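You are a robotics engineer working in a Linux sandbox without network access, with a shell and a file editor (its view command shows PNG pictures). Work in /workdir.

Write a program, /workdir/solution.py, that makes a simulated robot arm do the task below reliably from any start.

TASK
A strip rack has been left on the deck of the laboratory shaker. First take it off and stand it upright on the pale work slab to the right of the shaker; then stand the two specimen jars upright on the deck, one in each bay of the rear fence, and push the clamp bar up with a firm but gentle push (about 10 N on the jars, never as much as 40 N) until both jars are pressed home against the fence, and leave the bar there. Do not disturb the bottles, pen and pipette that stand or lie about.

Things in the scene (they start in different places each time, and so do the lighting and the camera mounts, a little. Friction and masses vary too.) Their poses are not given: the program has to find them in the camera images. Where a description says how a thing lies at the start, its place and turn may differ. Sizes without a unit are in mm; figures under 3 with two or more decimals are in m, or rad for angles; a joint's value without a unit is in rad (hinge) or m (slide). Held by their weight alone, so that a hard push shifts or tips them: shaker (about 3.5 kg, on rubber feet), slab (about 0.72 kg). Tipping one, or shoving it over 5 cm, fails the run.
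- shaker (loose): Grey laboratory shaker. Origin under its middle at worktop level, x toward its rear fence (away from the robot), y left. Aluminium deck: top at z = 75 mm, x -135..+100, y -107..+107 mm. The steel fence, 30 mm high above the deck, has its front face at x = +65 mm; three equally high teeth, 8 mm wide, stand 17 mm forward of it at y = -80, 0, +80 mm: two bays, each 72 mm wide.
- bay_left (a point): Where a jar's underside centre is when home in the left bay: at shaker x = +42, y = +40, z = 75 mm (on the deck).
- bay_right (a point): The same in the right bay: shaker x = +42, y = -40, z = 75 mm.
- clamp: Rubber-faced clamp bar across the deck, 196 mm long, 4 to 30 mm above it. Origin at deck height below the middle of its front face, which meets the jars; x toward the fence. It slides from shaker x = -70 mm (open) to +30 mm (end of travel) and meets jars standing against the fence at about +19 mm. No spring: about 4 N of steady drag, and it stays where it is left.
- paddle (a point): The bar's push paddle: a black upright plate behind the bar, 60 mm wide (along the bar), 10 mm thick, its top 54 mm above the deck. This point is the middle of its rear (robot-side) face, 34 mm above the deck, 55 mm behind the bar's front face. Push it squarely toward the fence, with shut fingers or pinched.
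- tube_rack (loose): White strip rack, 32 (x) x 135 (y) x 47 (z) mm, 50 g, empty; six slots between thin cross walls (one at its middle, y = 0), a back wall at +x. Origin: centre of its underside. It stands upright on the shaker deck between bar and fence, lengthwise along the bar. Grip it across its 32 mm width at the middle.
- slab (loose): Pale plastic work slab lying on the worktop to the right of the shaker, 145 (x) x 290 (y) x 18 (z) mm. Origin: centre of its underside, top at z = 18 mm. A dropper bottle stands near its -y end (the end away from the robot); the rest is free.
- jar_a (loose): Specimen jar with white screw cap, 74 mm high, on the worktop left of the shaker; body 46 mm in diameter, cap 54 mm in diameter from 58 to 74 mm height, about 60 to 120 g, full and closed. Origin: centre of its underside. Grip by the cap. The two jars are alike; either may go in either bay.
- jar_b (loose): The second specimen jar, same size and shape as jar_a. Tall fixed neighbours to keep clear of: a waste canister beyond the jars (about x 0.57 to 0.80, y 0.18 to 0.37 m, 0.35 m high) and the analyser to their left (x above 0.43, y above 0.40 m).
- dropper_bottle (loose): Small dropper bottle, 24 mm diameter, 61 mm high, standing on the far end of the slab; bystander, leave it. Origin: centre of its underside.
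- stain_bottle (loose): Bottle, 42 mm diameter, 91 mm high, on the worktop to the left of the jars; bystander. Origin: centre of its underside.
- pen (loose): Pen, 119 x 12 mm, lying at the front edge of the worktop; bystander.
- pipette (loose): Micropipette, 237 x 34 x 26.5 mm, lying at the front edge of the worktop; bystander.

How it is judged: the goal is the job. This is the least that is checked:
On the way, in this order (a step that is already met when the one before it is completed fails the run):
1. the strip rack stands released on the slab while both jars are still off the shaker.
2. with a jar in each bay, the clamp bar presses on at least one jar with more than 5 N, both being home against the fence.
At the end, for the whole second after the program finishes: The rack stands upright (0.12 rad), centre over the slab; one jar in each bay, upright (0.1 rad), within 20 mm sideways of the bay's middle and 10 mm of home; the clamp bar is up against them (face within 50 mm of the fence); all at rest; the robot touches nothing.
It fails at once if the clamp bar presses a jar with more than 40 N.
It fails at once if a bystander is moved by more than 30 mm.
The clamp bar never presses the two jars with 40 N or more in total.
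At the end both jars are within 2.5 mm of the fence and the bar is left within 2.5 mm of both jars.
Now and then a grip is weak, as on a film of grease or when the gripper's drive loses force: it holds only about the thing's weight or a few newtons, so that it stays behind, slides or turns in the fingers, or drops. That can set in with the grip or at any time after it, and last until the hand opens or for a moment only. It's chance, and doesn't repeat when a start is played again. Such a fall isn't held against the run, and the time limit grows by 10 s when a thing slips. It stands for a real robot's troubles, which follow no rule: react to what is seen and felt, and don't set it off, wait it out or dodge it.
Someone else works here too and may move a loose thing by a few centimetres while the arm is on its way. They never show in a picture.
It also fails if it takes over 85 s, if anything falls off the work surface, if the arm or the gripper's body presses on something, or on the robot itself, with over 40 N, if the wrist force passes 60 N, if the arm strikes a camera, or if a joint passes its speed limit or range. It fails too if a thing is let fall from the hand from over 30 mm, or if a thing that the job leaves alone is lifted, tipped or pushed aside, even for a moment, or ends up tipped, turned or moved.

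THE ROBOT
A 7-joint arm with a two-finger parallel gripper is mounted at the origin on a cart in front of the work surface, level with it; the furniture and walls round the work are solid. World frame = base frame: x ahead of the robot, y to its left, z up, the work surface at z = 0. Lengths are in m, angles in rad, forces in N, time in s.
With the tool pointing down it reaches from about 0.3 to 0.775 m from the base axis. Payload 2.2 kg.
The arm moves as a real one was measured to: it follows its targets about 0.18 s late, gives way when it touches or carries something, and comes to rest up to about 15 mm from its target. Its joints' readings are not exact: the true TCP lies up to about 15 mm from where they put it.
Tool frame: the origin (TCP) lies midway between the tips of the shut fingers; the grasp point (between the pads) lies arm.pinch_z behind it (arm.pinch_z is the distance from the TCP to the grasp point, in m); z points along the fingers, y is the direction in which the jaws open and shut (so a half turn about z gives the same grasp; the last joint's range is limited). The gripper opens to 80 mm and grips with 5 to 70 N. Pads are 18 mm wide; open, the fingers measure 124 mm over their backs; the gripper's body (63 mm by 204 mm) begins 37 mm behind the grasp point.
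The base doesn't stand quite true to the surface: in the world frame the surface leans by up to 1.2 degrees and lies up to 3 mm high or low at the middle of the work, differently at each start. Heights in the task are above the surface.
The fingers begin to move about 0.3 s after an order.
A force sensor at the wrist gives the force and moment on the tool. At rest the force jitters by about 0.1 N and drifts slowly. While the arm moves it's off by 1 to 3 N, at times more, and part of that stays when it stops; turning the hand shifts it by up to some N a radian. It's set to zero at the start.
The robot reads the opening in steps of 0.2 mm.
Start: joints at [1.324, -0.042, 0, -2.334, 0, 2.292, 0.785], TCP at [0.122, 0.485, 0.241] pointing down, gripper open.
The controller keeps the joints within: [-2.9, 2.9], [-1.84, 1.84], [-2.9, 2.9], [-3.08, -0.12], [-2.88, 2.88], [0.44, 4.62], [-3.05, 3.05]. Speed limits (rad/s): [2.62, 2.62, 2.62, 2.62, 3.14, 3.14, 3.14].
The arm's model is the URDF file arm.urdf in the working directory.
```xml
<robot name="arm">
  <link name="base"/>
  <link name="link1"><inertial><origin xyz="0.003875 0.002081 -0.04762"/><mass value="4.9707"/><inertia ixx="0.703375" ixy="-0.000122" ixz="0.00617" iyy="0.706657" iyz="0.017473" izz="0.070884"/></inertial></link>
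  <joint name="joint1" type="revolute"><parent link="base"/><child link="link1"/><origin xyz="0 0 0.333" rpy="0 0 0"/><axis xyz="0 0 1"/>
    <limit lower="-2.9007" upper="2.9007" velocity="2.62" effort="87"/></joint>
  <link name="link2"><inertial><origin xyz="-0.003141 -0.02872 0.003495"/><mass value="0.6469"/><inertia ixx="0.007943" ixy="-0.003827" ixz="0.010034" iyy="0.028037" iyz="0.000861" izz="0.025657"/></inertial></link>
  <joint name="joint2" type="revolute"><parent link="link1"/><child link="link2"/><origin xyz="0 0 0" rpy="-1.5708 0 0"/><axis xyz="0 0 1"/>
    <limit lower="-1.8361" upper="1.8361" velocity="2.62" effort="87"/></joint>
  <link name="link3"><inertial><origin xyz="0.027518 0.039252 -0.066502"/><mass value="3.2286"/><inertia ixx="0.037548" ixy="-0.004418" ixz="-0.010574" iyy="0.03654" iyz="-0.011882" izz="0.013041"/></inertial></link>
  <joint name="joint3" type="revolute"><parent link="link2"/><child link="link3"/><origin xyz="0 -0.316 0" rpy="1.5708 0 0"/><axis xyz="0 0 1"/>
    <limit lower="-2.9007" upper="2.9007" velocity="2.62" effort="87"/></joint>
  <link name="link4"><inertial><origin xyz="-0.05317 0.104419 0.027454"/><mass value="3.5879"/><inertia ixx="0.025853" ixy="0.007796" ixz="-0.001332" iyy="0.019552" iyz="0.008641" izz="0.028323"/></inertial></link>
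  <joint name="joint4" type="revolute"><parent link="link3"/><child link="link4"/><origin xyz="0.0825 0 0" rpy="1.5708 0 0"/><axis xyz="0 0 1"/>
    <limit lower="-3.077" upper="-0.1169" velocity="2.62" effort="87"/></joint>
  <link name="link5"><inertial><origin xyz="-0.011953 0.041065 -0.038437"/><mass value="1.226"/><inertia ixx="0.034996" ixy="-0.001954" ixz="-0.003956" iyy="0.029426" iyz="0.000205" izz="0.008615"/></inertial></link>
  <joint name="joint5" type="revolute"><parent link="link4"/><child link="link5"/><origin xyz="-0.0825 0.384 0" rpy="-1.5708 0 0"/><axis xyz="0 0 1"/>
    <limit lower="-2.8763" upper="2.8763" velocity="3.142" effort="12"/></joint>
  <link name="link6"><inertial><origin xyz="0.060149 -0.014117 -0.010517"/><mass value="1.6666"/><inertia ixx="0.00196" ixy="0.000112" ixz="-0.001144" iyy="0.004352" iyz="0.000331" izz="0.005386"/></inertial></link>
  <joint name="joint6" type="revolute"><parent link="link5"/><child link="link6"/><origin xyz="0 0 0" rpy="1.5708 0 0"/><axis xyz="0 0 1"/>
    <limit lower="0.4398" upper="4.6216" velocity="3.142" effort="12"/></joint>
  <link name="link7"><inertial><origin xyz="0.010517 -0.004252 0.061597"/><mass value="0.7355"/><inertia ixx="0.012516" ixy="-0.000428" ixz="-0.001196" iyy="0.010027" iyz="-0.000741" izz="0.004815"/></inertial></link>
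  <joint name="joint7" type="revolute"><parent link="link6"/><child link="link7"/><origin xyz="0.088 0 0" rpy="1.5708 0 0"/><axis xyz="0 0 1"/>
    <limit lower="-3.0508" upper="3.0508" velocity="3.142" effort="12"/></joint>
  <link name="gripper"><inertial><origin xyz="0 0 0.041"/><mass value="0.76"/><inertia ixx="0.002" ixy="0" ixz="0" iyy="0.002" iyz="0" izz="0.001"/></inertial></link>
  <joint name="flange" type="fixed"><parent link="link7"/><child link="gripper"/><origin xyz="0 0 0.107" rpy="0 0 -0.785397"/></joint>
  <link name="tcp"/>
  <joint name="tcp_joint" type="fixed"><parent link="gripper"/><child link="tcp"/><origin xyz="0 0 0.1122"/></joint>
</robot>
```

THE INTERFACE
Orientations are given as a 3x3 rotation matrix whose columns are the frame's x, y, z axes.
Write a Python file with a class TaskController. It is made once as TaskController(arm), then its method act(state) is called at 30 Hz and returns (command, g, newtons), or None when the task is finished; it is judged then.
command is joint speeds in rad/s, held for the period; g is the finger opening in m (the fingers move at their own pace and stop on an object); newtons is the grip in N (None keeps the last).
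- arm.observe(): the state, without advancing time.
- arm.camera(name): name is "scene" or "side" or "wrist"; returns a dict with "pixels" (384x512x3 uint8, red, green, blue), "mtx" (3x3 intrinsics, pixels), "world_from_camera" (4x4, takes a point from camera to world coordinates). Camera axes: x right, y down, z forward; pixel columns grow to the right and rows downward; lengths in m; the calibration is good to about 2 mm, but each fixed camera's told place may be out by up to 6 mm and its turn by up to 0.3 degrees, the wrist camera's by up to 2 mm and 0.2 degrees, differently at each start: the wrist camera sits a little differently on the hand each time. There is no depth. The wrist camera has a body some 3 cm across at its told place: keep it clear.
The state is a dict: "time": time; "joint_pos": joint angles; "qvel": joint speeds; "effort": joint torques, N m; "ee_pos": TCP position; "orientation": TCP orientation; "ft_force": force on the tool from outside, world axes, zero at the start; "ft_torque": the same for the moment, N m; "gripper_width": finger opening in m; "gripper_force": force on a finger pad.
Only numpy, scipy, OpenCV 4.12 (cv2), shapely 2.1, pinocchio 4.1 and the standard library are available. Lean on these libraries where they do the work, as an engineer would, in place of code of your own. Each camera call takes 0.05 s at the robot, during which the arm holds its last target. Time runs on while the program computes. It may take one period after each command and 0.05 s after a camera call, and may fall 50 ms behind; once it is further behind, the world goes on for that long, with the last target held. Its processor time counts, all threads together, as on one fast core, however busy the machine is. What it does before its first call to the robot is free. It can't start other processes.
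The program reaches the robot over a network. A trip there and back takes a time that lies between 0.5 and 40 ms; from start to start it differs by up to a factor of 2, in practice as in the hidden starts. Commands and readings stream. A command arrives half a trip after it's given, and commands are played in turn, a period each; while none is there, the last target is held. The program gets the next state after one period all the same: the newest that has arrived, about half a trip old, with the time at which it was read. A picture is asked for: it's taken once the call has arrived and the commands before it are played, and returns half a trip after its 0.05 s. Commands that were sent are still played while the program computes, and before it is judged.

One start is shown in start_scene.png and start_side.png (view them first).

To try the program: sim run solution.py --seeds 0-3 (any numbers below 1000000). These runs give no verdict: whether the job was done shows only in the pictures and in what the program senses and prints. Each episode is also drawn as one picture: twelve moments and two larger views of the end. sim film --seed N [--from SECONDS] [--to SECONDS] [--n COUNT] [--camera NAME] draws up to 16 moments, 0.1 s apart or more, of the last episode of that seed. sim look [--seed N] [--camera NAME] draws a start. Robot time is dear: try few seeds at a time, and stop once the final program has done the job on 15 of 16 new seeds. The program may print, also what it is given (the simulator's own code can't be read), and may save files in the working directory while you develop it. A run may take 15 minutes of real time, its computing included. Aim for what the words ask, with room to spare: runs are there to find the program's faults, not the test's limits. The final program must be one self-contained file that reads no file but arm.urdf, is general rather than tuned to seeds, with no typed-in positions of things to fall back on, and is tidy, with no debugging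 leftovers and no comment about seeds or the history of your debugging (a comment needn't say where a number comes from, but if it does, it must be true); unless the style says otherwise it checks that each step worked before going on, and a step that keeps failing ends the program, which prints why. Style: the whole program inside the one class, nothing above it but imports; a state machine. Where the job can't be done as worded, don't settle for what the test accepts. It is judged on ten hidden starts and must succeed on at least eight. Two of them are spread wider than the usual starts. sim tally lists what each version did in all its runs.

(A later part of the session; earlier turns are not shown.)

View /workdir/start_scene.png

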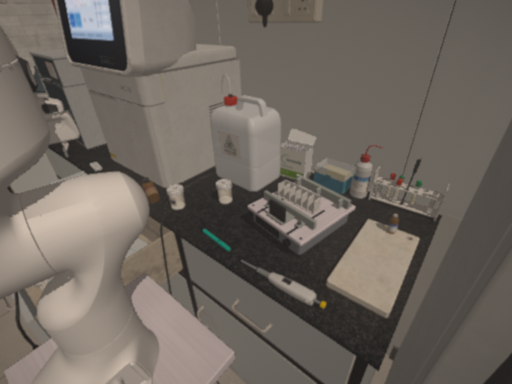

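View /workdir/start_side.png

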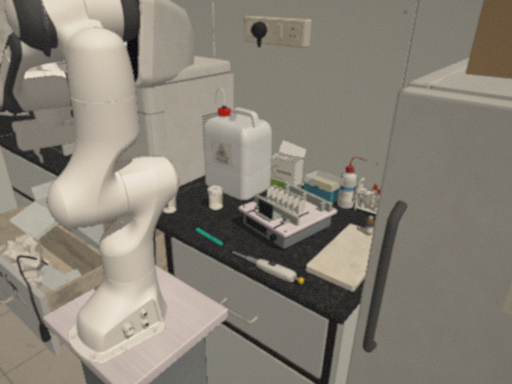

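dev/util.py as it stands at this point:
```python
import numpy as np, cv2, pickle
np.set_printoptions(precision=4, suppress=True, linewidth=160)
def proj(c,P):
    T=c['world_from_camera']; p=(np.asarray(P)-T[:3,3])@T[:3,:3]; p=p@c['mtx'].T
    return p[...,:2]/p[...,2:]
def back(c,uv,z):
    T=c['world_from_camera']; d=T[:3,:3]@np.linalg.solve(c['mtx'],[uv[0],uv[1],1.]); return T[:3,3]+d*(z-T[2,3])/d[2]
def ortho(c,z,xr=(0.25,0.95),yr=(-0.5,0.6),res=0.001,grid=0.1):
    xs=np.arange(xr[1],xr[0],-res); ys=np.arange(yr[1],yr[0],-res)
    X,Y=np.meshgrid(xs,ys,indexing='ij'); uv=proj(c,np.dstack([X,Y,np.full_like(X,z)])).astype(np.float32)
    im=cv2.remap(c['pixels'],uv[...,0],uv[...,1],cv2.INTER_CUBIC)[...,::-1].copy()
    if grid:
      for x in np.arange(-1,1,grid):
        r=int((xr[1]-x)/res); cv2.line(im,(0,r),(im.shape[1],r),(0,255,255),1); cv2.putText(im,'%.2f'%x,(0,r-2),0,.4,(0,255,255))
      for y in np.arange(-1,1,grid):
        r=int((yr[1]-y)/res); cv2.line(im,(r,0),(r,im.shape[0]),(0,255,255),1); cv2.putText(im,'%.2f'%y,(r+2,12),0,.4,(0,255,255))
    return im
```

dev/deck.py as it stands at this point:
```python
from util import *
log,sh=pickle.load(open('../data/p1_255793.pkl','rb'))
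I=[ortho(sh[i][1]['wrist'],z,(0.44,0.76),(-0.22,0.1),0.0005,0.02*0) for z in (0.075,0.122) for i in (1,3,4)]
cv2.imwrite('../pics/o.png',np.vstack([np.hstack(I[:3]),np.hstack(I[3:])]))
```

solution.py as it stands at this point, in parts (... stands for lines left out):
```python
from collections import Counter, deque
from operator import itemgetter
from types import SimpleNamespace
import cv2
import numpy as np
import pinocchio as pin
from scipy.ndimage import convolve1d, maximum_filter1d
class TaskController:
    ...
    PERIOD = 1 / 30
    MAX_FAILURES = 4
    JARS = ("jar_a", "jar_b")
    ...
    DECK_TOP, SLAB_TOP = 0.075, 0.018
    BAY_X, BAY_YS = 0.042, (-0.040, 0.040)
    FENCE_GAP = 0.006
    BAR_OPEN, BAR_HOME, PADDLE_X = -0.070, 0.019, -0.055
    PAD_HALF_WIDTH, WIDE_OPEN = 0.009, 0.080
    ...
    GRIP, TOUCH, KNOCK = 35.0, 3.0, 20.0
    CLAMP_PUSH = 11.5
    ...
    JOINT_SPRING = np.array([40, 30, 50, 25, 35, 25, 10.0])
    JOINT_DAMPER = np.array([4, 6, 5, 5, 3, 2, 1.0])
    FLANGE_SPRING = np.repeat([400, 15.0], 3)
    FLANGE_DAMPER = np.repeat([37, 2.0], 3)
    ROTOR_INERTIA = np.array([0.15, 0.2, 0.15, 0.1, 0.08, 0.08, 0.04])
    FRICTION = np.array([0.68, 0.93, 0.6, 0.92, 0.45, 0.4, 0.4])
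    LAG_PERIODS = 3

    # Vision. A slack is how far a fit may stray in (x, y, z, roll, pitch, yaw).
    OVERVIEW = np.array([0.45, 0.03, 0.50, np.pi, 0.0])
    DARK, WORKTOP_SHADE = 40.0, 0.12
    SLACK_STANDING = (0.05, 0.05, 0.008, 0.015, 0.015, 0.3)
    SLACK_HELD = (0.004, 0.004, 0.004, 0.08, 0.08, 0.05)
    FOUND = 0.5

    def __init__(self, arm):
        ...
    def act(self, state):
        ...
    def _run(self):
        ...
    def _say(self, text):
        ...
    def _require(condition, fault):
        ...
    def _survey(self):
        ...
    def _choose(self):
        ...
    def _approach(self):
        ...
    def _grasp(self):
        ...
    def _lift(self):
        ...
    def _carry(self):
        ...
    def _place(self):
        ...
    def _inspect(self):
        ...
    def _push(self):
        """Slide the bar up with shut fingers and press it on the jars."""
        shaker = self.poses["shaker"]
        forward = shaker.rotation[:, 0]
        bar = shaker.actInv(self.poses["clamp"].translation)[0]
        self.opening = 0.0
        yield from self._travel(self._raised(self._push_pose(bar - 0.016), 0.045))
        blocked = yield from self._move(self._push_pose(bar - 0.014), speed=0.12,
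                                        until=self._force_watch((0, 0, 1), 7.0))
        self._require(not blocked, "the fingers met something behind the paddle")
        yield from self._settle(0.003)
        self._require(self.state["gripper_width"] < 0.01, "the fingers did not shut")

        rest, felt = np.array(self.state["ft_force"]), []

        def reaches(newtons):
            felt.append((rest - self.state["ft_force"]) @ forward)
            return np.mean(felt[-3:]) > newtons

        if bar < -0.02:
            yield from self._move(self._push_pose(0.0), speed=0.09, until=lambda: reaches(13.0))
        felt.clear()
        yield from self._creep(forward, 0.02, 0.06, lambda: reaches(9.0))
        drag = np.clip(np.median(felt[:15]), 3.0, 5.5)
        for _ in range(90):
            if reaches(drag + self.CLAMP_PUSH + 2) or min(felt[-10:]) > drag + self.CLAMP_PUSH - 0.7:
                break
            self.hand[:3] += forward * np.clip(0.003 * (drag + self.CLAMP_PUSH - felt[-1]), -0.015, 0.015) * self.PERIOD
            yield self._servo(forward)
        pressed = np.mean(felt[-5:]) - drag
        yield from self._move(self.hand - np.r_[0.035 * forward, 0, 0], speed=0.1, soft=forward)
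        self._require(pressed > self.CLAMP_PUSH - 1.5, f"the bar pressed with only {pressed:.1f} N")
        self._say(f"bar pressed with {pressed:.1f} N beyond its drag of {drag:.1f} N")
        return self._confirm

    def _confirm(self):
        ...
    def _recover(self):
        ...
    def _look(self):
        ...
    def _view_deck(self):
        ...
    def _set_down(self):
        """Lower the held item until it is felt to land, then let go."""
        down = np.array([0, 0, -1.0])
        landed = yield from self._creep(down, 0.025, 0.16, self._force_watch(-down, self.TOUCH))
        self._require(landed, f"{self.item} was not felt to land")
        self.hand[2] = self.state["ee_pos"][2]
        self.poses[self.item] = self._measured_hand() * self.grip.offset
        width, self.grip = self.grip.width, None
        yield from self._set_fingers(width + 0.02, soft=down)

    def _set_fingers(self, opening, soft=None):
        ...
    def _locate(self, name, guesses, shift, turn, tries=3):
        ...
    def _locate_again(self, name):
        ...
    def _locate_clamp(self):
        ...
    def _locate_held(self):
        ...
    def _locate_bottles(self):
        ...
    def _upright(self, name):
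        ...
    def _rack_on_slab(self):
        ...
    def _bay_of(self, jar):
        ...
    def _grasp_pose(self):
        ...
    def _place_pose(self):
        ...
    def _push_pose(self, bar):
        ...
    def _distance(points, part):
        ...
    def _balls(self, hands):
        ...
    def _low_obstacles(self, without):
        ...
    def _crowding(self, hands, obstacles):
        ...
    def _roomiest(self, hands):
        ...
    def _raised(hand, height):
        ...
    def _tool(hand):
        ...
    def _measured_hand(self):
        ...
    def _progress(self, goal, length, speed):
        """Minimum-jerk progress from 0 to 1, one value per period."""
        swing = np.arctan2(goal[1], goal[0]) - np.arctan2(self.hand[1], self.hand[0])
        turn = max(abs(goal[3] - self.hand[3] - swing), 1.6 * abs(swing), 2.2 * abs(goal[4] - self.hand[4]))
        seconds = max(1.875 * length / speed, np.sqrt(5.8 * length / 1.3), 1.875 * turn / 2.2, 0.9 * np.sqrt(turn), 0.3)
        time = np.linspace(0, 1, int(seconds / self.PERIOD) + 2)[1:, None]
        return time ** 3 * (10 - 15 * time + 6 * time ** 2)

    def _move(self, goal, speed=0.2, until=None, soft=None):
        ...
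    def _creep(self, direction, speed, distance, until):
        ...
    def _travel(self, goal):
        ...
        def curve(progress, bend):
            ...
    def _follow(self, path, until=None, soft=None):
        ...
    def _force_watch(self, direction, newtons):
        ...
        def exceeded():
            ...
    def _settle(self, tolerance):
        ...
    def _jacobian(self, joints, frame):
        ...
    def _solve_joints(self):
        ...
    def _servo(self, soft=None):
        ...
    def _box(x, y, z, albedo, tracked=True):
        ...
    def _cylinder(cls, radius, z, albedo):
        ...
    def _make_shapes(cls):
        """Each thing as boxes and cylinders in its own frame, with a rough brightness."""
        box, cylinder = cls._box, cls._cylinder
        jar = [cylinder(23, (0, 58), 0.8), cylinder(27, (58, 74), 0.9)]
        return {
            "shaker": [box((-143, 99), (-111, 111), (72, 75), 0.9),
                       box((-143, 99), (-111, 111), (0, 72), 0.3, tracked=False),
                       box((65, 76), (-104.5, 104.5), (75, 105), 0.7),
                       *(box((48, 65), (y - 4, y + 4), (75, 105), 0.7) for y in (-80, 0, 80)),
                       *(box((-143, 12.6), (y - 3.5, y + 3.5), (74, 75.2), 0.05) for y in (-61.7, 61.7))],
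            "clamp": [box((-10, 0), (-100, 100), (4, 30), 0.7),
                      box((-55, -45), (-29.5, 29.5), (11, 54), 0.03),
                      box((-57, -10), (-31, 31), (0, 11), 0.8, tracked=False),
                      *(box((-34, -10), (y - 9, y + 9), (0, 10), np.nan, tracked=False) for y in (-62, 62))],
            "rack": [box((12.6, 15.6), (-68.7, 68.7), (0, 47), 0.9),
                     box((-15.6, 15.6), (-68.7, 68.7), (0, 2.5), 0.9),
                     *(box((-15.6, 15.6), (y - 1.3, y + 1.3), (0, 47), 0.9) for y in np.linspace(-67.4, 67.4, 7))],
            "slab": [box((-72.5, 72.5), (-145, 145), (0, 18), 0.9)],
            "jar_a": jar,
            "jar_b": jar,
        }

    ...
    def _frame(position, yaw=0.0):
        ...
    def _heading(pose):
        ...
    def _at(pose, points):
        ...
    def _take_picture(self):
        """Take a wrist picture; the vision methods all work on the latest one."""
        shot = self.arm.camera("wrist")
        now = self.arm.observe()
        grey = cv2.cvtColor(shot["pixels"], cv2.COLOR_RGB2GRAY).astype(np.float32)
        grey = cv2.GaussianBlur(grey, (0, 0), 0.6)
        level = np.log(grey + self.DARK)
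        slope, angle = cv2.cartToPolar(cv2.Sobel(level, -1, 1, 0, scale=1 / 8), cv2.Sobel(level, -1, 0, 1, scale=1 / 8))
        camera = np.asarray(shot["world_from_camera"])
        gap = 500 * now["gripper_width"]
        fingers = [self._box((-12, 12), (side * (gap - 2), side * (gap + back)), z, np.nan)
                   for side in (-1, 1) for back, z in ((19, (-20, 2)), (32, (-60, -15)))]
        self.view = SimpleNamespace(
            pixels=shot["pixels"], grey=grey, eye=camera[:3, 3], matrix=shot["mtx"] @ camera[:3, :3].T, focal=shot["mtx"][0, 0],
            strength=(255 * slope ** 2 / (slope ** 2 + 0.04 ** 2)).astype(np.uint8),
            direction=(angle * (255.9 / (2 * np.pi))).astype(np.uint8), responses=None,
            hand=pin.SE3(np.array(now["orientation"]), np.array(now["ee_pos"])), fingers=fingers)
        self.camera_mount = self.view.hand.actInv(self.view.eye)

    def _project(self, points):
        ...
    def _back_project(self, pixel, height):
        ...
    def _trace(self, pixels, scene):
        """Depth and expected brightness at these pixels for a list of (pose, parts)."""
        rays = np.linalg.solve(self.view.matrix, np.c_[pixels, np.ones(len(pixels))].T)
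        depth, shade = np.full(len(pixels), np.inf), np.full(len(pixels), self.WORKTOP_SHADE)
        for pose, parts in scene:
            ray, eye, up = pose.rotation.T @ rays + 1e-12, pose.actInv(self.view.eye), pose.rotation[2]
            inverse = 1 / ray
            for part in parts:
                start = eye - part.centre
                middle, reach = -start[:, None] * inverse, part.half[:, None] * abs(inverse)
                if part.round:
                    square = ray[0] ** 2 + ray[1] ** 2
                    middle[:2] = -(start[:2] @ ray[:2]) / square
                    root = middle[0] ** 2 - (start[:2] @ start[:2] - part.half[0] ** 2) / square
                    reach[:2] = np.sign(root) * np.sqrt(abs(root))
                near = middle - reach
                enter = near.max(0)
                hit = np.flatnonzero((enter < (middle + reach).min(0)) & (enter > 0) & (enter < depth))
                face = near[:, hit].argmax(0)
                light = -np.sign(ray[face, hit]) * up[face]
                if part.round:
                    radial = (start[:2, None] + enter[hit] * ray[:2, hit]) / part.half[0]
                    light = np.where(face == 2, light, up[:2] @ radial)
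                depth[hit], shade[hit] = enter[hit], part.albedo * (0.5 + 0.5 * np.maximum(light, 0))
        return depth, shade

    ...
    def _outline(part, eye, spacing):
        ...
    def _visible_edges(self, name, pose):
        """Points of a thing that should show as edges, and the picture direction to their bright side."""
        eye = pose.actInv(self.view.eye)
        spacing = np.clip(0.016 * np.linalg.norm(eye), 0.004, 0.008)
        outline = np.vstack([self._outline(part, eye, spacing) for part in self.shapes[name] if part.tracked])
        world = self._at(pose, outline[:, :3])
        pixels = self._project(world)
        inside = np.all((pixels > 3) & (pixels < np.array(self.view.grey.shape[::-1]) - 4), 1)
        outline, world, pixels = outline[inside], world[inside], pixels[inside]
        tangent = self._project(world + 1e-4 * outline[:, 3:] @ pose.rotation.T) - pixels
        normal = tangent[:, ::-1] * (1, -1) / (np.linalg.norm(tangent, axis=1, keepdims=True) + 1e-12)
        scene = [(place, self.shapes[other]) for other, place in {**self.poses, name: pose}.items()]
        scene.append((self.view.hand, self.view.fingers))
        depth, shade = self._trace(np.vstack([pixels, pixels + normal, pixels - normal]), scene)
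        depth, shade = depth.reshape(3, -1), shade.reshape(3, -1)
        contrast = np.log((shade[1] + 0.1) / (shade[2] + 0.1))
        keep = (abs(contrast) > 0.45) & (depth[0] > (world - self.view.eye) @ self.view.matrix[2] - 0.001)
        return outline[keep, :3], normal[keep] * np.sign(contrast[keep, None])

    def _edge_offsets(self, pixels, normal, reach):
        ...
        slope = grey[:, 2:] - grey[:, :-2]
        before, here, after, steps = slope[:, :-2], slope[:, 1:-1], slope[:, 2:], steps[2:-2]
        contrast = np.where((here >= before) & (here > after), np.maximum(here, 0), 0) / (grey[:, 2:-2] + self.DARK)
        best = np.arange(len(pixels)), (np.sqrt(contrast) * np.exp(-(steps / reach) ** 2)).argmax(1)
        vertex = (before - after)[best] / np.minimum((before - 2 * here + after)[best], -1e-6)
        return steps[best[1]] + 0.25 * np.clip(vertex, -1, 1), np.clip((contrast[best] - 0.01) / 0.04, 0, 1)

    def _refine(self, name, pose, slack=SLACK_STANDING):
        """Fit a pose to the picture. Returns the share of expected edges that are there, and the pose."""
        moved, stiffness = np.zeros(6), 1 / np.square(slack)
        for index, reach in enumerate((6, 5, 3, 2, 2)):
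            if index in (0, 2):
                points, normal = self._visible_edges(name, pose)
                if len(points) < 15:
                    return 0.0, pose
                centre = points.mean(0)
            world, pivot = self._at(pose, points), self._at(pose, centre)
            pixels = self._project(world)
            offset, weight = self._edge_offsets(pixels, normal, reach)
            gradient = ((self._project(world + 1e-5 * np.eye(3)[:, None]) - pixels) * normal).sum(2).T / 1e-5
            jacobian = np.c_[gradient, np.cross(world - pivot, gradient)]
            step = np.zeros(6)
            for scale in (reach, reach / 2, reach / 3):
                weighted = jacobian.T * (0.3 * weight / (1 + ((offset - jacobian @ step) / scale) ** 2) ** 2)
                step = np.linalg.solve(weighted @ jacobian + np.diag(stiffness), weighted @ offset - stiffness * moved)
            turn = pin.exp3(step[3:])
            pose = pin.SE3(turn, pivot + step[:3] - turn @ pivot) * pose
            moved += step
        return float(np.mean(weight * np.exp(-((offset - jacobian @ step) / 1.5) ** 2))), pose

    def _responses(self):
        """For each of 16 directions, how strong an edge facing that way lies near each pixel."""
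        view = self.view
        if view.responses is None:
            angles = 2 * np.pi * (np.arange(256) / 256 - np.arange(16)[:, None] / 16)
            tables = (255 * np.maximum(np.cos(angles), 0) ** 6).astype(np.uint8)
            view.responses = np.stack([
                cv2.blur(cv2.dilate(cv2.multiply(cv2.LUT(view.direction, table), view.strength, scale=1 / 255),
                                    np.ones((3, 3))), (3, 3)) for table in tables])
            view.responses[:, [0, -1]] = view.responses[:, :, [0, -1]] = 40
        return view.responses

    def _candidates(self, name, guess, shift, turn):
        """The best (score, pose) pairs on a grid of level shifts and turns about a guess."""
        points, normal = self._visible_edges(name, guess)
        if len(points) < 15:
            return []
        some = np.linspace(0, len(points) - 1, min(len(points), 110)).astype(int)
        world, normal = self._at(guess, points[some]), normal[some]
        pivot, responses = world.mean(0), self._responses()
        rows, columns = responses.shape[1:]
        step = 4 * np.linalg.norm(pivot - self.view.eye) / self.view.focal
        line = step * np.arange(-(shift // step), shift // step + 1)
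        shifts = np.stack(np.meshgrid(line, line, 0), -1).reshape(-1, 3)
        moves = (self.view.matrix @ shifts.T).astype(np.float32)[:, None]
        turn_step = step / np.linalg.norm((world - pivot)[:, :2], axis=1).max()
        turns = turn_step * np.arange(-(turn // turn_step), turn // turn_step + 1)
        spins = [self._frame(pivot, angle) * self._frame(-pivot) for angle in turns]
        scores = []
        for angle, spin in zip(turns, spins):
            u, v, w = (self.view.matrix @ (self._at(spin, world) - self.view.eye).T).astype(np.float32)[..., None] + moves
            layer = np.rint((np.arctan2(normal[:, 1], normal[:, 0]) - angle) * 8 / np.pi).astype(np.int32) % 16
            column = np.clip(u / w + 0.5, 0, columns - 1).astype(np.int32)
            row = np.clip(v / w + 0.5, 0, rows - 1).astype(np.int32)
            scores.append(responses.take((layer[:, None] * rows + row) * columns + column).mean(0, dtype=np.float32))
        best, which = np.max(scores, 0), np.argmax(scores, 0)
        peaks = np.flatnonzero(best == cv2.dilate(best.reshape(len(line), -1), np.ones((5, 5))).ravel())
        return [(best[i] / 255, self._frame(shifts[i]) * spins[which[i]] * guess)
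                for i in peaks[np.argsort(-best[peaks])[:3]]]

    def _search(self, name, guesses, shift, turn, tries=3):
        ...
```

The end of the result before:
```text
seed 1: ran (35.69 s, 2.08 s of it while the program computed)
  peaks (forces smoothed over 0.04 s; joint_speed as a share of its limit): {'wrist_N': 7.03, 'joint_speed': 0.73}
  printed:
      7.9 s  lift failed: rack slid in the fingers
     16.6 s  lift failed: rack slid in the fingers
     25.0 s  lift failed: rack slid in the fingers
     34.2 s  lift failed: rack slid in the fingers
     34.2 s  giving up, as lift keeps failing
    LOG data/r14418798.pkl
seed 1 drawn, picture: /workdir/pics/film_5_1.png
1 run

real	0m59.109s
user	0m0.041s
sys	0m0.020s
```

```bash
cd /workdir/dev; ls ../data; cat > view.py <<'E'
import sys; sys.path.insert(0,'/workdir')
import os; os.chdir('/workdir')
from util import *
import pinocchio as pin, time
from types import SimpleNamespace
import solution
class Arm:
    pinch_z=.0088
    def camera(s,n): return s.c
    def observe(s): return s.o
def load(seed): return pickle.load(open('data/s%s.pkl'%seed,'rb'))
def ctl(r,which='after'):
    v=solution.TaskController(Arm()); v.arm.c=r['c']; v.arm.o=r['o']; v.state=r['o']; v._take_picture(); v.item=r['item']
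    v.poses={k:pin.SE3(p) for k,p in r[which].items()}; return v
def ps(p):
    p=pin.SE3(p); return '%s %s'%((p.translation*1000).round(1),np.degrees(pin.rpy.matrixToRpy(p.rotation)).round(1))
def draw(v,k=1.25,txt=''):
    im=cv2.resize(v.arm.c['pixels'][...,::-1],None,fx=k,fy=k,interpolation=cv2.INTER_CUBIC)
    for n,p in v.poses.items():
        P,N=v._visible_edges(n,p)[:2]
        if len(P)==0: continue
        px=v._project(v._at(p,P)); o,w=v._edge_offsets(px,N,2)
        for a,oo,ww in zip(px,o,w): cv2.circle(im,tuple(((a+.5)*k).astype(int)),1,(0,200,0) if ww>.5 and abs(oo)<1.2 else (0,0,255),-1)
    for b in v.bottles: cv2.circle(im,tuple(np.clip(v._project(b+(0,0,.055))*k,-9999,9999).astype(int)),8,(255,0,255),2)
    cv2.putText(im,txt,(5,18),0,.55,(0,255,255),2)
    return im
def sheet(I,n=3):
    while len(I)%n: I.append(I[0]*0)
    cv2.imwrite('pics/o.png',np.vstack([np.hstack(I[i:i+n]) for i in range(0,len(I),n)]))
if __name__=='__main__':
    L,S,M=load(sys.argv[1]); idx=eval(sys.argv[2]) if len(sys.argv)>2 else range(len(S)); I=[]
    for i in idx:
        r=S[i]; v=ctl(r); v.bottles=r.get('bottles',[]); t='%d %.1f %s %s'%(i,r['o']['time'],r['where'],r['item']); print(t,'w=%.1f'%(r['o']['gripper_width']*1000),ps(v.view.hand))
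        for n,p in r['after'].items():
            sc=[f[1] for f in r['fits'] if f[0]==n]
            if sc: print('    ',n,np.round(sc,2),ps(p))
        I.append(draw(v,1.25 if len(idx)<10 else .95,txt=t))
    sheet(I,3 if len(idx)<10 else 4)
E
cat > tr.py <<'E'
from view import *
L,S,M=load(sys.argv[1]); a,b,k=map(float,sys.argv[2:5])
for i in range(3,len(L),int(k)):
    st,h,op,w,g,it=L[i]
    if a<=st['time']<=b: print('%.2f %-22s'%(st['time'],w),(st['ee_pos']*1000).round(1),'e',((st['ee_pos']-L[i-3][1][:3])*1000).round(1),'r',(np.degrees(pin.log3(st['orientation']@solution.TaskController._tool(L[i-3][1]).rotation.T))).round(1),'F',st['ft_force'].round(1),'w %.1f %.1f'%(st['gripper_width']*1000,st['gripper_force']))
E
python3 view.py 1 "range(6)"; python3 tr.py 1 2 10 4
```

View /workdir/pics/o.png

```text
p0.pkl
p1_255793.pkl
s1.pkl
0 2.8 _survey None w=80.1 [449.3  29.9 499.1] [180.   -0.1 179.9]
     shaker [0.76] [586.9  17.5  -7.5] [-0.6 -0.2 10. ]
     clamp [0.85] [515.3   7.1  66.4] [-0.6 -0.2 10.2]
     slab [0.82] [ 517.4 -333.7   -2.8] [-0.2  0.2 89.1]
     rack [0.81 0.65 0.6 ] [583.2   5.5  70.1] [-0.8 -0.1  7.4]
     jar_a [0.92 0.87 0.87] [537.3 219.8  -1.9] [-0.3 -0.3 -0.8]
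     jar_b [0.87 0.86] [446.9 217.3  -1.6] [-0.1 -0.4 -3. ]
1 4.7 _approach rack w=80.1 [583.1   5.8 159.8] [-180.     0.    97.5]
     shaker [0.23 0.72 0.54] [570.   28.3   2.1] [-0.2 -0.5 11.2]
     rack [0.82 0.82] [568.5  15.4  75.4] [-0.9 -0.7  8.4]
2 8.0 _lift rack w=30.5 [565.8  15.8 116.8] [-179.8   -0.    98.5]
     rack [0.44 0.44 0.25 0.   0.22 0.29 0.   0.21 0.26 0.88] [564.9  21.4  81.2] [13.3  0.2 10.7]
3 11.7 _survey rack w=50.4 [449.1  29.  500.4] [-180.     0.   179.8]
     shaker [0.76] [586.8  17.6  -7.4] [-0.6 -0.2 10.1]
     clamp [0.88] [515.1   7.1  67. ] [-0.6 -0.2 10.1]
     slab [0.8] [ 517.1 -335.2   -5.7] [-0.1  0.2 89. ]
     rack [0.81 0.67 0.61] [583.    5.   70.1] [-0.7 -0.2  7.3]
     jar_a [0.94 0.87 0.87] [537.2 219.7  -1.8] [-0.3 -0.3 -0.7]
     jar_b [0.87 0.88] [446.8 217.4  -2.1] [-0.1 -0.3 -3.9]
4 13.5 _approach rack w=80.1 [582.5   5.  160. ] [180.   -0.   97.3]
     shaker [0.23 0.53] [570.8  27.6   0.6] [ 0.  -0.7 11.3]
     rack [0.8  0.82] [568.2  15.4  75.9] [-0.7 -0.5  8.3]
5 16.7 _lift rack w=30.5 [566.6  15.5 118. ] [-179.9   -0.    98.3]
     rack [0.28 0.28 0.3  0.   0.51 0.27 0.93] [565.9  22.1  89.2] [13.6  0.2 10.7]
2.10 _survey/_travel        [422.6  67.5 477.1] e [-0.7  0.4 -1.8] r [0.  0.1 0.1] F [0.5 0.6 0.1] w 80.1 0.0
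2.23 _survey/_travel        [435.3  48.9 487.8] e [-0.9 -0.1 -1.3] r [0.  0.1 0.1] F [ 2.2  0.8 -0.3] w 80.1 0.0
2.37 _survey/_travel        [443.3  37.3 494.9] e [-1.2 -0.3 -0.8] r [0.  0.  0.1] F [0.9 0.6 0.6] w 80.1 0.0
2.50 _survey/_travel        [447.5  31.8 498.3] e [-1.2  0.  -0.7] r [0. 0. 0.] F [0.6 0.8 0.3] w 80.1 0.0
2.63 _survey/_look          [449.   30.2 499.1] e [-1.   0.2 -0.9] r [ 0.  0. -0.] F [0.2 0.8 0.1] w 80.1 0.0
2.77 _approach/_travel      [449.2  30.1 499. ] e [-0.8  0.1 -1. ] r [ 0.   0.1 -0. ] F [-0.1  0.9 -0. ] w 80.1 0.0
3.23 _approach/_travel      [449.6  29.6 499.6] e [-0.5 -0.4 -0.4] r [ 0.   0.  -0.1] F [ 0.1  1.  -0.1] w 80.1 0.0
3.37 _approach/_travel      [450.7  29.2 495.8] e [-1.6 -0.4  1.7] r [0.  0.2 0.5] F [-1.1  0.7  1.1] w 80.1 0.0
3.50 _approach/_travel      [459.5  27.6 473.9] e [-1.7 -0.4  2.6] r [0.  0.2 0.5] F [-1.6  1.   1.7] w 80.1 0.0
3.63 _approach/_travel      [477.6  24.7 428.9] e [-0.4 -0.2  0.4] r [0.  0.2 0.3] F [ 0.5  0.8 -0.8] w 80.1 0.0
3.77 _approach/_travel      [501.4  20.7 367.8] e [ 0.7 -0.  -2.3] r [-0.   0.4  0.2] F [ 1.   1.3 -0.2] w 80.1 0.0
3.90 _approach/_travel      [528.   16.1 302.3] e [ 1.8 -0.  -2.9] r [-0.   0.4  0. ] F [-1.2  0.7 -1.8] w 80.1 0.0
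4.03 _approach/_travel      [551.1  11.8 241.6] e [ 1.2 -0.1 -2.7] r [-0.   0.2 -0.1] F [ 0.4  2.  -2.6] w 80.1 0.0
4.17 _approach/_travel      [569.    8.5 195.9] e [ 0.6  0.  -1. ] r [-0.   0.1 -0.2] F [ 0.6  0.3 -1.7] w 80.1 0.0
4.30 _approach/_travel      [579.9   6.5 169.4] e [0.6 0.1 0.4] r [-0.   0.1 -0.1] F [ 1.9  0.2 -1.7] w 80.1 0.0
4.43 _approach/_travel      [582.8   5.8 160.4] e [-0.1  0.   0.7] r [-0.  0.  0.] F [ 0.2 -0.1 -0.7] w 80.1 0.0
4.57 _approach/_look        [583.1   5.9 160.4] e [-0.1  0.1  1.1] r [-0.   0.   0.1] F [0.2 0.2 0.2] w 80.1 0.0
4.97 _grasp/_move           [582.9   5.8 157.5] e [-0.1  0.  -1.6] r [-0.   0.1  0.1] F [0.1 0.  0.1] w 80.1 0.0
5.10 _grasp/_move           [579.6   8.2 152.1] e [ 1.7 -1.1  1.4] r [ 0.   0.  -0.1] F [1.  0.  1.1] w 80.1 0.0
5.23 _grasp/_move           [569.6  15.  136.6] e [-0.1  0.3 -0.6] r [0.  0.  0.1] F [-0.2  1.7 -1.6] w 76.6 0.0
5.37 _grasp/_settle         [566.5  17.4 131.6] e [-1.7  1.7 -3. ] r [0.  0.1 0.2] F [ 0.4 -0.2  0.5] w 64.8 0.0
5.50 _grasp/_settle         [566.6  17.4 131.8] e [-1.5  1.6 -2.9] r [0.  0.1 0.2] F [ 0.1  0.2 -0.1] w 62.2 0.0
5.63 _grasp/_settle         [566.7  17.4 131.8] e [-1.4  1.6 -2.8] r [0.  0.  0.2] F [0.3 0.2 0.1] w 62.0 0.0
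5.77 _grasp/_move           [567.4  17.4 132.4] e [-0.8  1.7 -2.2] r [ 0.  -0.   0.2] F [0.  0.3 0. ] w 62.0 0.0
5.90 _grasp/_move           [568.2  17.4 133. ] e [ 0.   1.6 -1.3] r [ 0.  -0.1  0.2] F [0.3 0.3 0.3] w 62.0 0.0
6.03 _grasp/_move           [567.7  17.  131. ] e [-0.4  1.3  2.1] r [0.  0.  0.1] F [ 0.1 -0.3  1.2] w 62.0 0.0
6.17 _grasp/_move           [568.   16.5 120.9] e [-0.2  0.8  3.8] r [0.  0.  0.1] F [ 0.5 -0.   0.5] w 62.0 0.0
6.30 _grasp/_move           [568.1  16.4 106.1] e [-0.   0.6  0.7] r [ 0.  -0.   0.1] F [ 0.6  0.  -1. ] w 62.0 0.0
6.43 _grasp/_settle         [567.4  16.4  97.6] e [-0.7  0.6 -2.3] r [0.  0.1 0.1] F [ 0.4  0.6 -0.8] w 62.0 0.0
6.57 _grasp/_set_fingers    [568.2  16.4  98.1] e [ 0.1  0.6 -1.5] r [0.  0.  0.1] F [0.3 0.4 0.1] w 62.0 0.0
6.70 _grasp/_set_fingers    [568.7  16.4  98.4] e [ 0.5  0.6 -1.2] r [ 0.  -0.   0.1] F [ 0.2  0.1 -0. ] w 62.0 0.0
6.83 _grasp/_set_fingers    [568.7  16.3  98.4] e [ 0.5  0.6 -1.2] r [ 0.  -0.   0.1] F [ 0.3  0.2 -0. ] w 62.0 0.0
6.97 _grasp/_set_fingers    [568.7  16.2  98.4] e [ 0.5  0.5 -1.2] r [ 0.  -0.   0.1] F [0.3 0.3 0.2] w 55.9 0.0
7.10 _grasp/_set_fingers    [568.7  16.1  98.4] e [ 0.5  0.4 -1.2] r [ 0.  -0.   0.1] F [ 0.3  0.2 -0. ] w 43.0 0.0
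7.23 _grasp/_set_fingers    [568.7  16.1  98.4] e [ 0.5  0.4 -1.2] r [ 0.  -0.   0.1] F [ 0.3  0.1 -0.2] w 30.5 35.0
7.37 _lift/_move            [568.7  16.1  98.4] e [ 0.5  0.4 -1.2] r [ 0.  -0.   0.1] F [ 0.2  0.3 -0.1] w 30.5 35.0
7.50 _lift/_move            [569.   16.1 100.2] e [ 0.8  0.3 -1.9] r [ 0.  -0.1  0.1] F [ 0.1 -0.1 -1.5] w 30.5 35.0
7.63 _lift/_move            [569.2  16.  113.2] e [1.  0.3 1.1] r [ 0.  -0.1  0. ] F [-0.4  0.   0.1] w 30.5 35.0
7.77 _lift/_look            [569.5  15.9 119.8] e [1.3 0.2 5.2] r [ 0.  -0.2  0. ] F [ 0.7 -0.   0.2] w 30.5 35.0
7.90 _lift/_look            [567.   15.8 117.8] e [-1.2  0.1  3.2] r [0.  0.1 0. ] F [-0.1  0.1 -0.4] w 30.5 35.0
8.14 _recover/_settle       [565.7  15.8 116.7] e [-2.5  0.   2.1] r [-0.   0.3  0. ] F [ 0.4  0.1 -0.2] w 30.5 35.0
8.28 _recover/_set_down     [565.7  15.8 116.4] e [-2.5  0.   2.6] r [-0.   0.3  0. ] F [-0.2  0.2  0.8] w 30.5 35.0
8.41 _recover/_set_down     [566.8  15.8 112.2] e [-1.3  0.   1.8] r [ 0. -0.  0.] F [ 0.7  0.1 -0.2] w 30.5 35.0
8.54 _recover/_set_down     [566.5  15.7 107.5] e [-1.7 -0.   0.4] r [0. 0. 0.] F [-0.1  0.5 -0.9] w 30.5 35.0
8.68 _recover/_set_down     [566.9  15.7 104.2] e [-1.3 -0.   0.4] r [0.  0.1 0. ] F [-0.1  0.1 -0.8] w 30.5 35.0
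8.81 _recover/_set_down     [568.6  15.8 101.5] e [0.4 0.  1. ] r [0. 0. 0.] F [ 0.5  0.1 -0.3] w 30.5 35.0
8.94 _recover/_set_down     [569.8  15.8  98.3] e [1.6 0.1 1.2] r [0. 0. 0.] F [-5.6  0.  15.9] w 30.5 35.0
9.07 _recover/_set_down     [570.7  15.8  98.3] e [2.6 0.1 4.5] r [ 0.  -0.2  0. ] F [-0.6  0.1  3.4] w 30.5 35.0
9.21 _recover/_set_down     [569.3  15.7  98.4] e [ 1.1 -0.   0. ] r [-0.   0.2  0. ] F [-2.   0.1  1.5] w 30.5 35.0
9.34 _recover/_set_down     [569.4  15.7  98.6] e [ 1.2 -0.   0.3] r [-0.   0.2  0. ] F [ 0.2  0.2 -0.5] w 30.5 35.0
9.47 _recover/_set_down     [569.4  15.7  98.7] e [ 1.2 -0.   0.4] r [-0.   0.2  0. ] F [0.1 0.2 0.1] w 36.6 0.0
9.61 _recover/_move         [569.5  15.7  98.9] e [ 1.3 -0.   0.6] r [-0.   0.1  0. ] F [0.2 0.3 0.1] w 48.4 0.0
9.74 _recover/_move         [568.8  15.7  99.3] e [ 0.6 -0.   0.1] r [-0.   0.2  0. ] F [ 0.4  0.2 -0.4] w 50.4 0.0
9.88 _recover/_move         [569.4  15.7 110.2] e [ 1.2 -0.  -2.5] r [ 0.  -0.4  0. ] F [ 0.6 -0.2 -1. ] w 50.4 0.0
```

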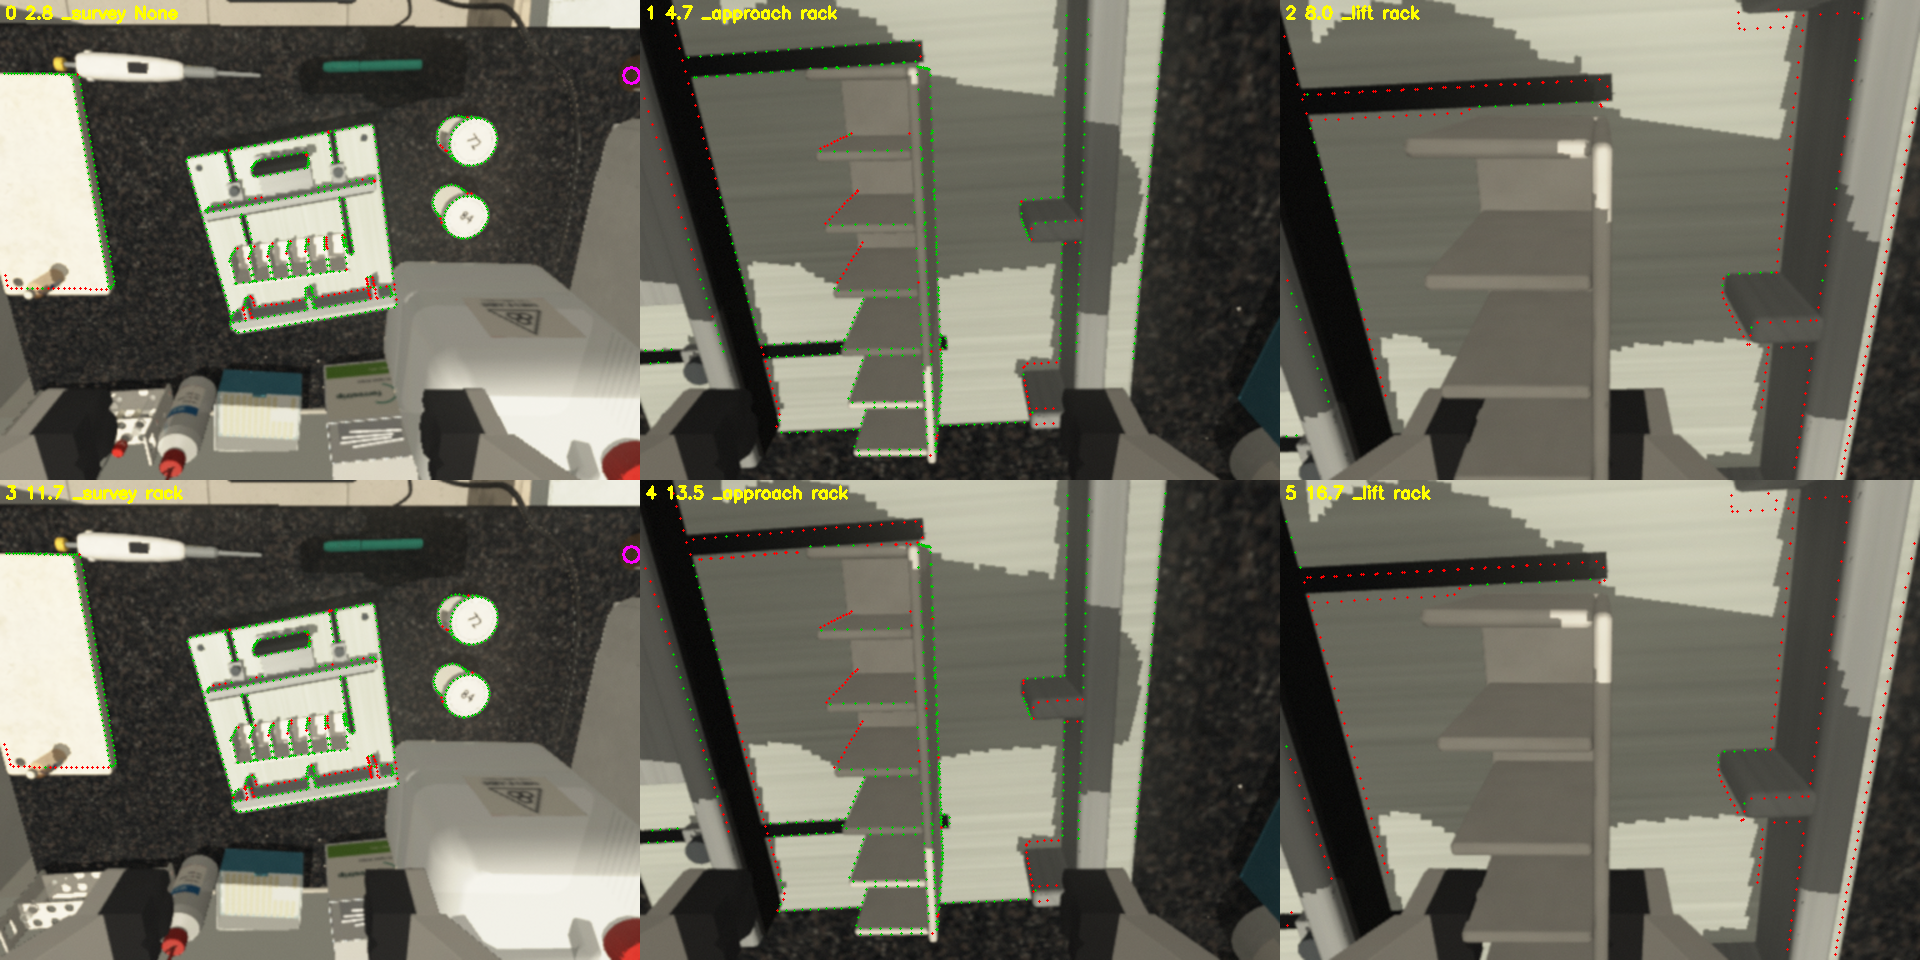

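```bash
cd /workdir; cat > dev/ed.py <<'E'
s=open('/workdir/solution.py').read()
def rep(a,b,n=1):
    global s
    assert s.count(a)>=1 and (n==0 or s.count(a)==n),(s.count(a),a); s=s.replace(a,b)
def fn(name,new):
    global s
    import re
    a=s.index('    def %s('%name); m=re.search(r'\n\n    (def |@|# ---)',s[a:]); b=a+m.start()+1 if m else len(s)
    s=s[:a]+new.strip('\n')+'\n'+s[b:] if new else s[:a]+s[b+1:]
def save(): open('/workdir/solution.py','w').write(s)
E
cd dev; python3 - <<'E'
from ed import *
rep('''        level = np.log(grey + self.DARK)
        slope, angle = cv2.cartToPolar(cv2.Sobel(level, -1, 1, 0, scale=1 / 8), cv2.Sobel(level, -1, 0, 1, scale=1 / 8))
''','')
rep('''            strength=(255 * slope ** 2 / (slope ** 2 + 0.04 ** 2)).astype(np.uint8),
            direction=(angle * (255.9 / (2 * np.pi))).astype(np.uint8), responses=None,
''','')
rep("fingers=fingers)","fingers=fingers, responses={})")
rep("part.albedo * (0.5 + 0.5 * np.maximum(light, 0))","part.albedo * (0.5 + 0.5 * np.maximum(light, 0) ** 3)")
rep("abs(contrast) > 0.45","abs(contrast) > 0.35")
rep('''    def _refine(self''','''    def _grain(self, world):
        """How many pixels count as one, so that things close by are not matched finer than they are modelled."""
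        distance = np.median(np.linalg.norm(world - self.view.eye, axis=1))
        return int(np.clip(round(0.001 * self.view.focal / distance), 1, 3))

    def _refine(self''')
rep('''                centre = points.mean(0)
''','''                centre, grain = points.mean(0), self._grain(self._at(pose, points))
''')
rep("self._edge_offsets(pixels, normal, reach)","self._edge_offsets(pixels, grain * normal, reach)")
rep("jacobian = np.c_[gradient, np.cross(world - pivot, gradient)]","jacobian = np.c_[gradient, np.cross(world - pivot, gradient)] / grain")
rep("return float(np.mean(weight * np.exp(-((offset - jacobian @ step) / 1.5) ** 2))), pose","return weight @ np.exp(-((offset - jacobian @ step) / 1.5) ** 2) / (len(points) + 3), pose")
fn('_responses','''
    def _responses(self, grain):
        """For each of 16 directions, how strong an edge facing that way lies near each pixel."""
        if grain not in self.view.responses:
            grey = cv2.blur(self.view.grey, (grain, grain))[::grain, ::grain]
            level = np.log(grey + self.DARK) / 8
            slope, angle = cv2.cartToPolar(cv2.Sobel(level, -1, 1, 0), cv2.Sobel(level, -1, 0, 1))
            strength = (255 * slope ** 2 / (slope ** 2 + 0.04 ** 2)).astype(np.uint8)
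            direction = (angle * (255.9 / (2 * np.pi))).astype(np.uint8)
            angles = 2 * np.pi * (np.arange(256) / 256 - np.arange(16)[:, None] / 16)
            tables = (255 * np.maximum(np.cos(angles), 0) ** 6).astype(np.uint8)
            layers = [cv2.multiply(cv2.LUT(direction, table), strength, scale=1 / 255) for table in tables]
            layers = np.stack([cv2.blur(cv2.dilate(layer, np.ones((3, 3))), (3, 3)) for layer in layers])
            layers[:, [0, -1]] = layers[:, :, [0, -1]] = 40
            self.view.responses[grain] = layers
        return self.view.responses[grain]
''')
rep('''        pivot, responses = world.mean(0), self._responses()
''','''        pivot, grain = world.mean(0), self._grain(world)
        responses, matrix = self._responses(grain), np.diag([1, 1, grain]) @ self.view.matrix
''')
rep("step = 4 * np.linalg","step = 4 * grain * np.linalg")
rep("moves = (self.view.matrix @","moves = (matrix @")
rep("u, v, w = (self.view.matrix @","u, v, w = (matrix @")
rep("np.array([0.45, 0.03, 0.50, np.pi, 0.0])","np.array([0.44, 0.0, 0.55, np.pi, 0.0])")
rep("np.sqrt(5.8 * length / 1.3), 1.875 * turn / 2.2, 0.9 * np.sqrt(turn), 0.3)","0.25 + 2 * np.sqrt(length), 1.875 * turn / 2.2, np.sqrt(turn))")
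rep("self._creep(down, 0.025, 0.16,","self._creep(down, 0.015, 0.16,")
rep("self._creep(forward, 0.02, 0.06","self._creep(forward, 0.015, 0.06")
rep("box((-72.5, 72.5), (-145, 145), (0, 18), 0.9)","box((-74, 74), (-148, 148), (0, 18), 0.9)")
save()
E
sed -i 's/o,w=v._edge_offsets(px,N,2)/o,w=v._edge_offsets(px,N*v._grain(v._at(p,P)),2)/' view.py
cat > t1.py <<'E'
from view import *
L,S,M=load(1)
for r in S:
    v=ctl(r,'before')
    if r['where']=='_lift':
        v.grip=SimpleNamespace(width=.03,offset=pin.SE3(r['held'])); print(ps(r['held'])); print(v._locate_held(),ps(v.grip.offset),v._refine('rack',v.poses['rack'])[0])
    if r['where']=='_approach':
        for n in('shaker','rack'): t=time.time(); v._locate_again(n); print(n,ps(v.poses[n]),v._refine(n,v.poses[n])[0],time.time()-t)
E
python3 t1.py
```

```text
shaker [575.5  19.8  -7.1] [-0.2 -1.5 10.7] 0.5757851086359717 0.051654815673828125
rack [568.5  15.4  75.5] [-0.9 -0.7  8.4] 0.8806882874665105 0.058634042739868164
[-0.7  0.  23. ] [179.1   0.6  90.1]
(np.float64(-0.0014949345479378859), np.float64(0.01865036737230365)) [ 0.7 -1.2 21.5] [178.7  -0.4  90.3] 0.7693672053125215
shaker [571.3  26.5  -0.4] [-0.2 -0.7 11.2] 0.89211320307737 0.04441523551940918
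rack [568.3  14.6  75. ] [-1.2 -0.6  8.4] 0.895266088205909 0.06074094772338867
[-0.2  0.  23.1] [179.4   0.5  90. ]
(np.float64(0.0037835885594781765), np.float64(0.024484930894780366)) [ 0.9 -0.5 26.9] [178.1  -0.2  90.2] 0.7399406257807625
shaker [570.1  27.9   1.6] [-0.4 -0.5 11.1] 0.884720934842508 0.04362940788269043
rack [568.4  15.3  75.7] [-0.8 -0.5  8.3] 0.8986467241582633 0.043686866760253906
[-0.4  0.  23.5] [179.3   0.4  90. ]
(np.float64(-0.001210974448808206), np.float64(0.012923350053828291)) [ 1.  -0.7 22.3] [179.1  -0.3  90. ] 0.7580678900370883
shaker [570.1  28.1   1.6] [-0.4 -0.5 11.1] 0.8785421543291779 0.0442197322845459
rack [567.3  15.6  75. ] [-1.2 -0.6  8.1] 0.8961667377551186 0.04767489433288574
[-0.7  0.  23.6] [178.7   0.5  90. ]
(np.float64(-0.002140685593020941), np.float64(0.0181338179522545)) [ 1.  -1.  21.4] [178.6  -0.5  90.3] 0.8025844554302842
```

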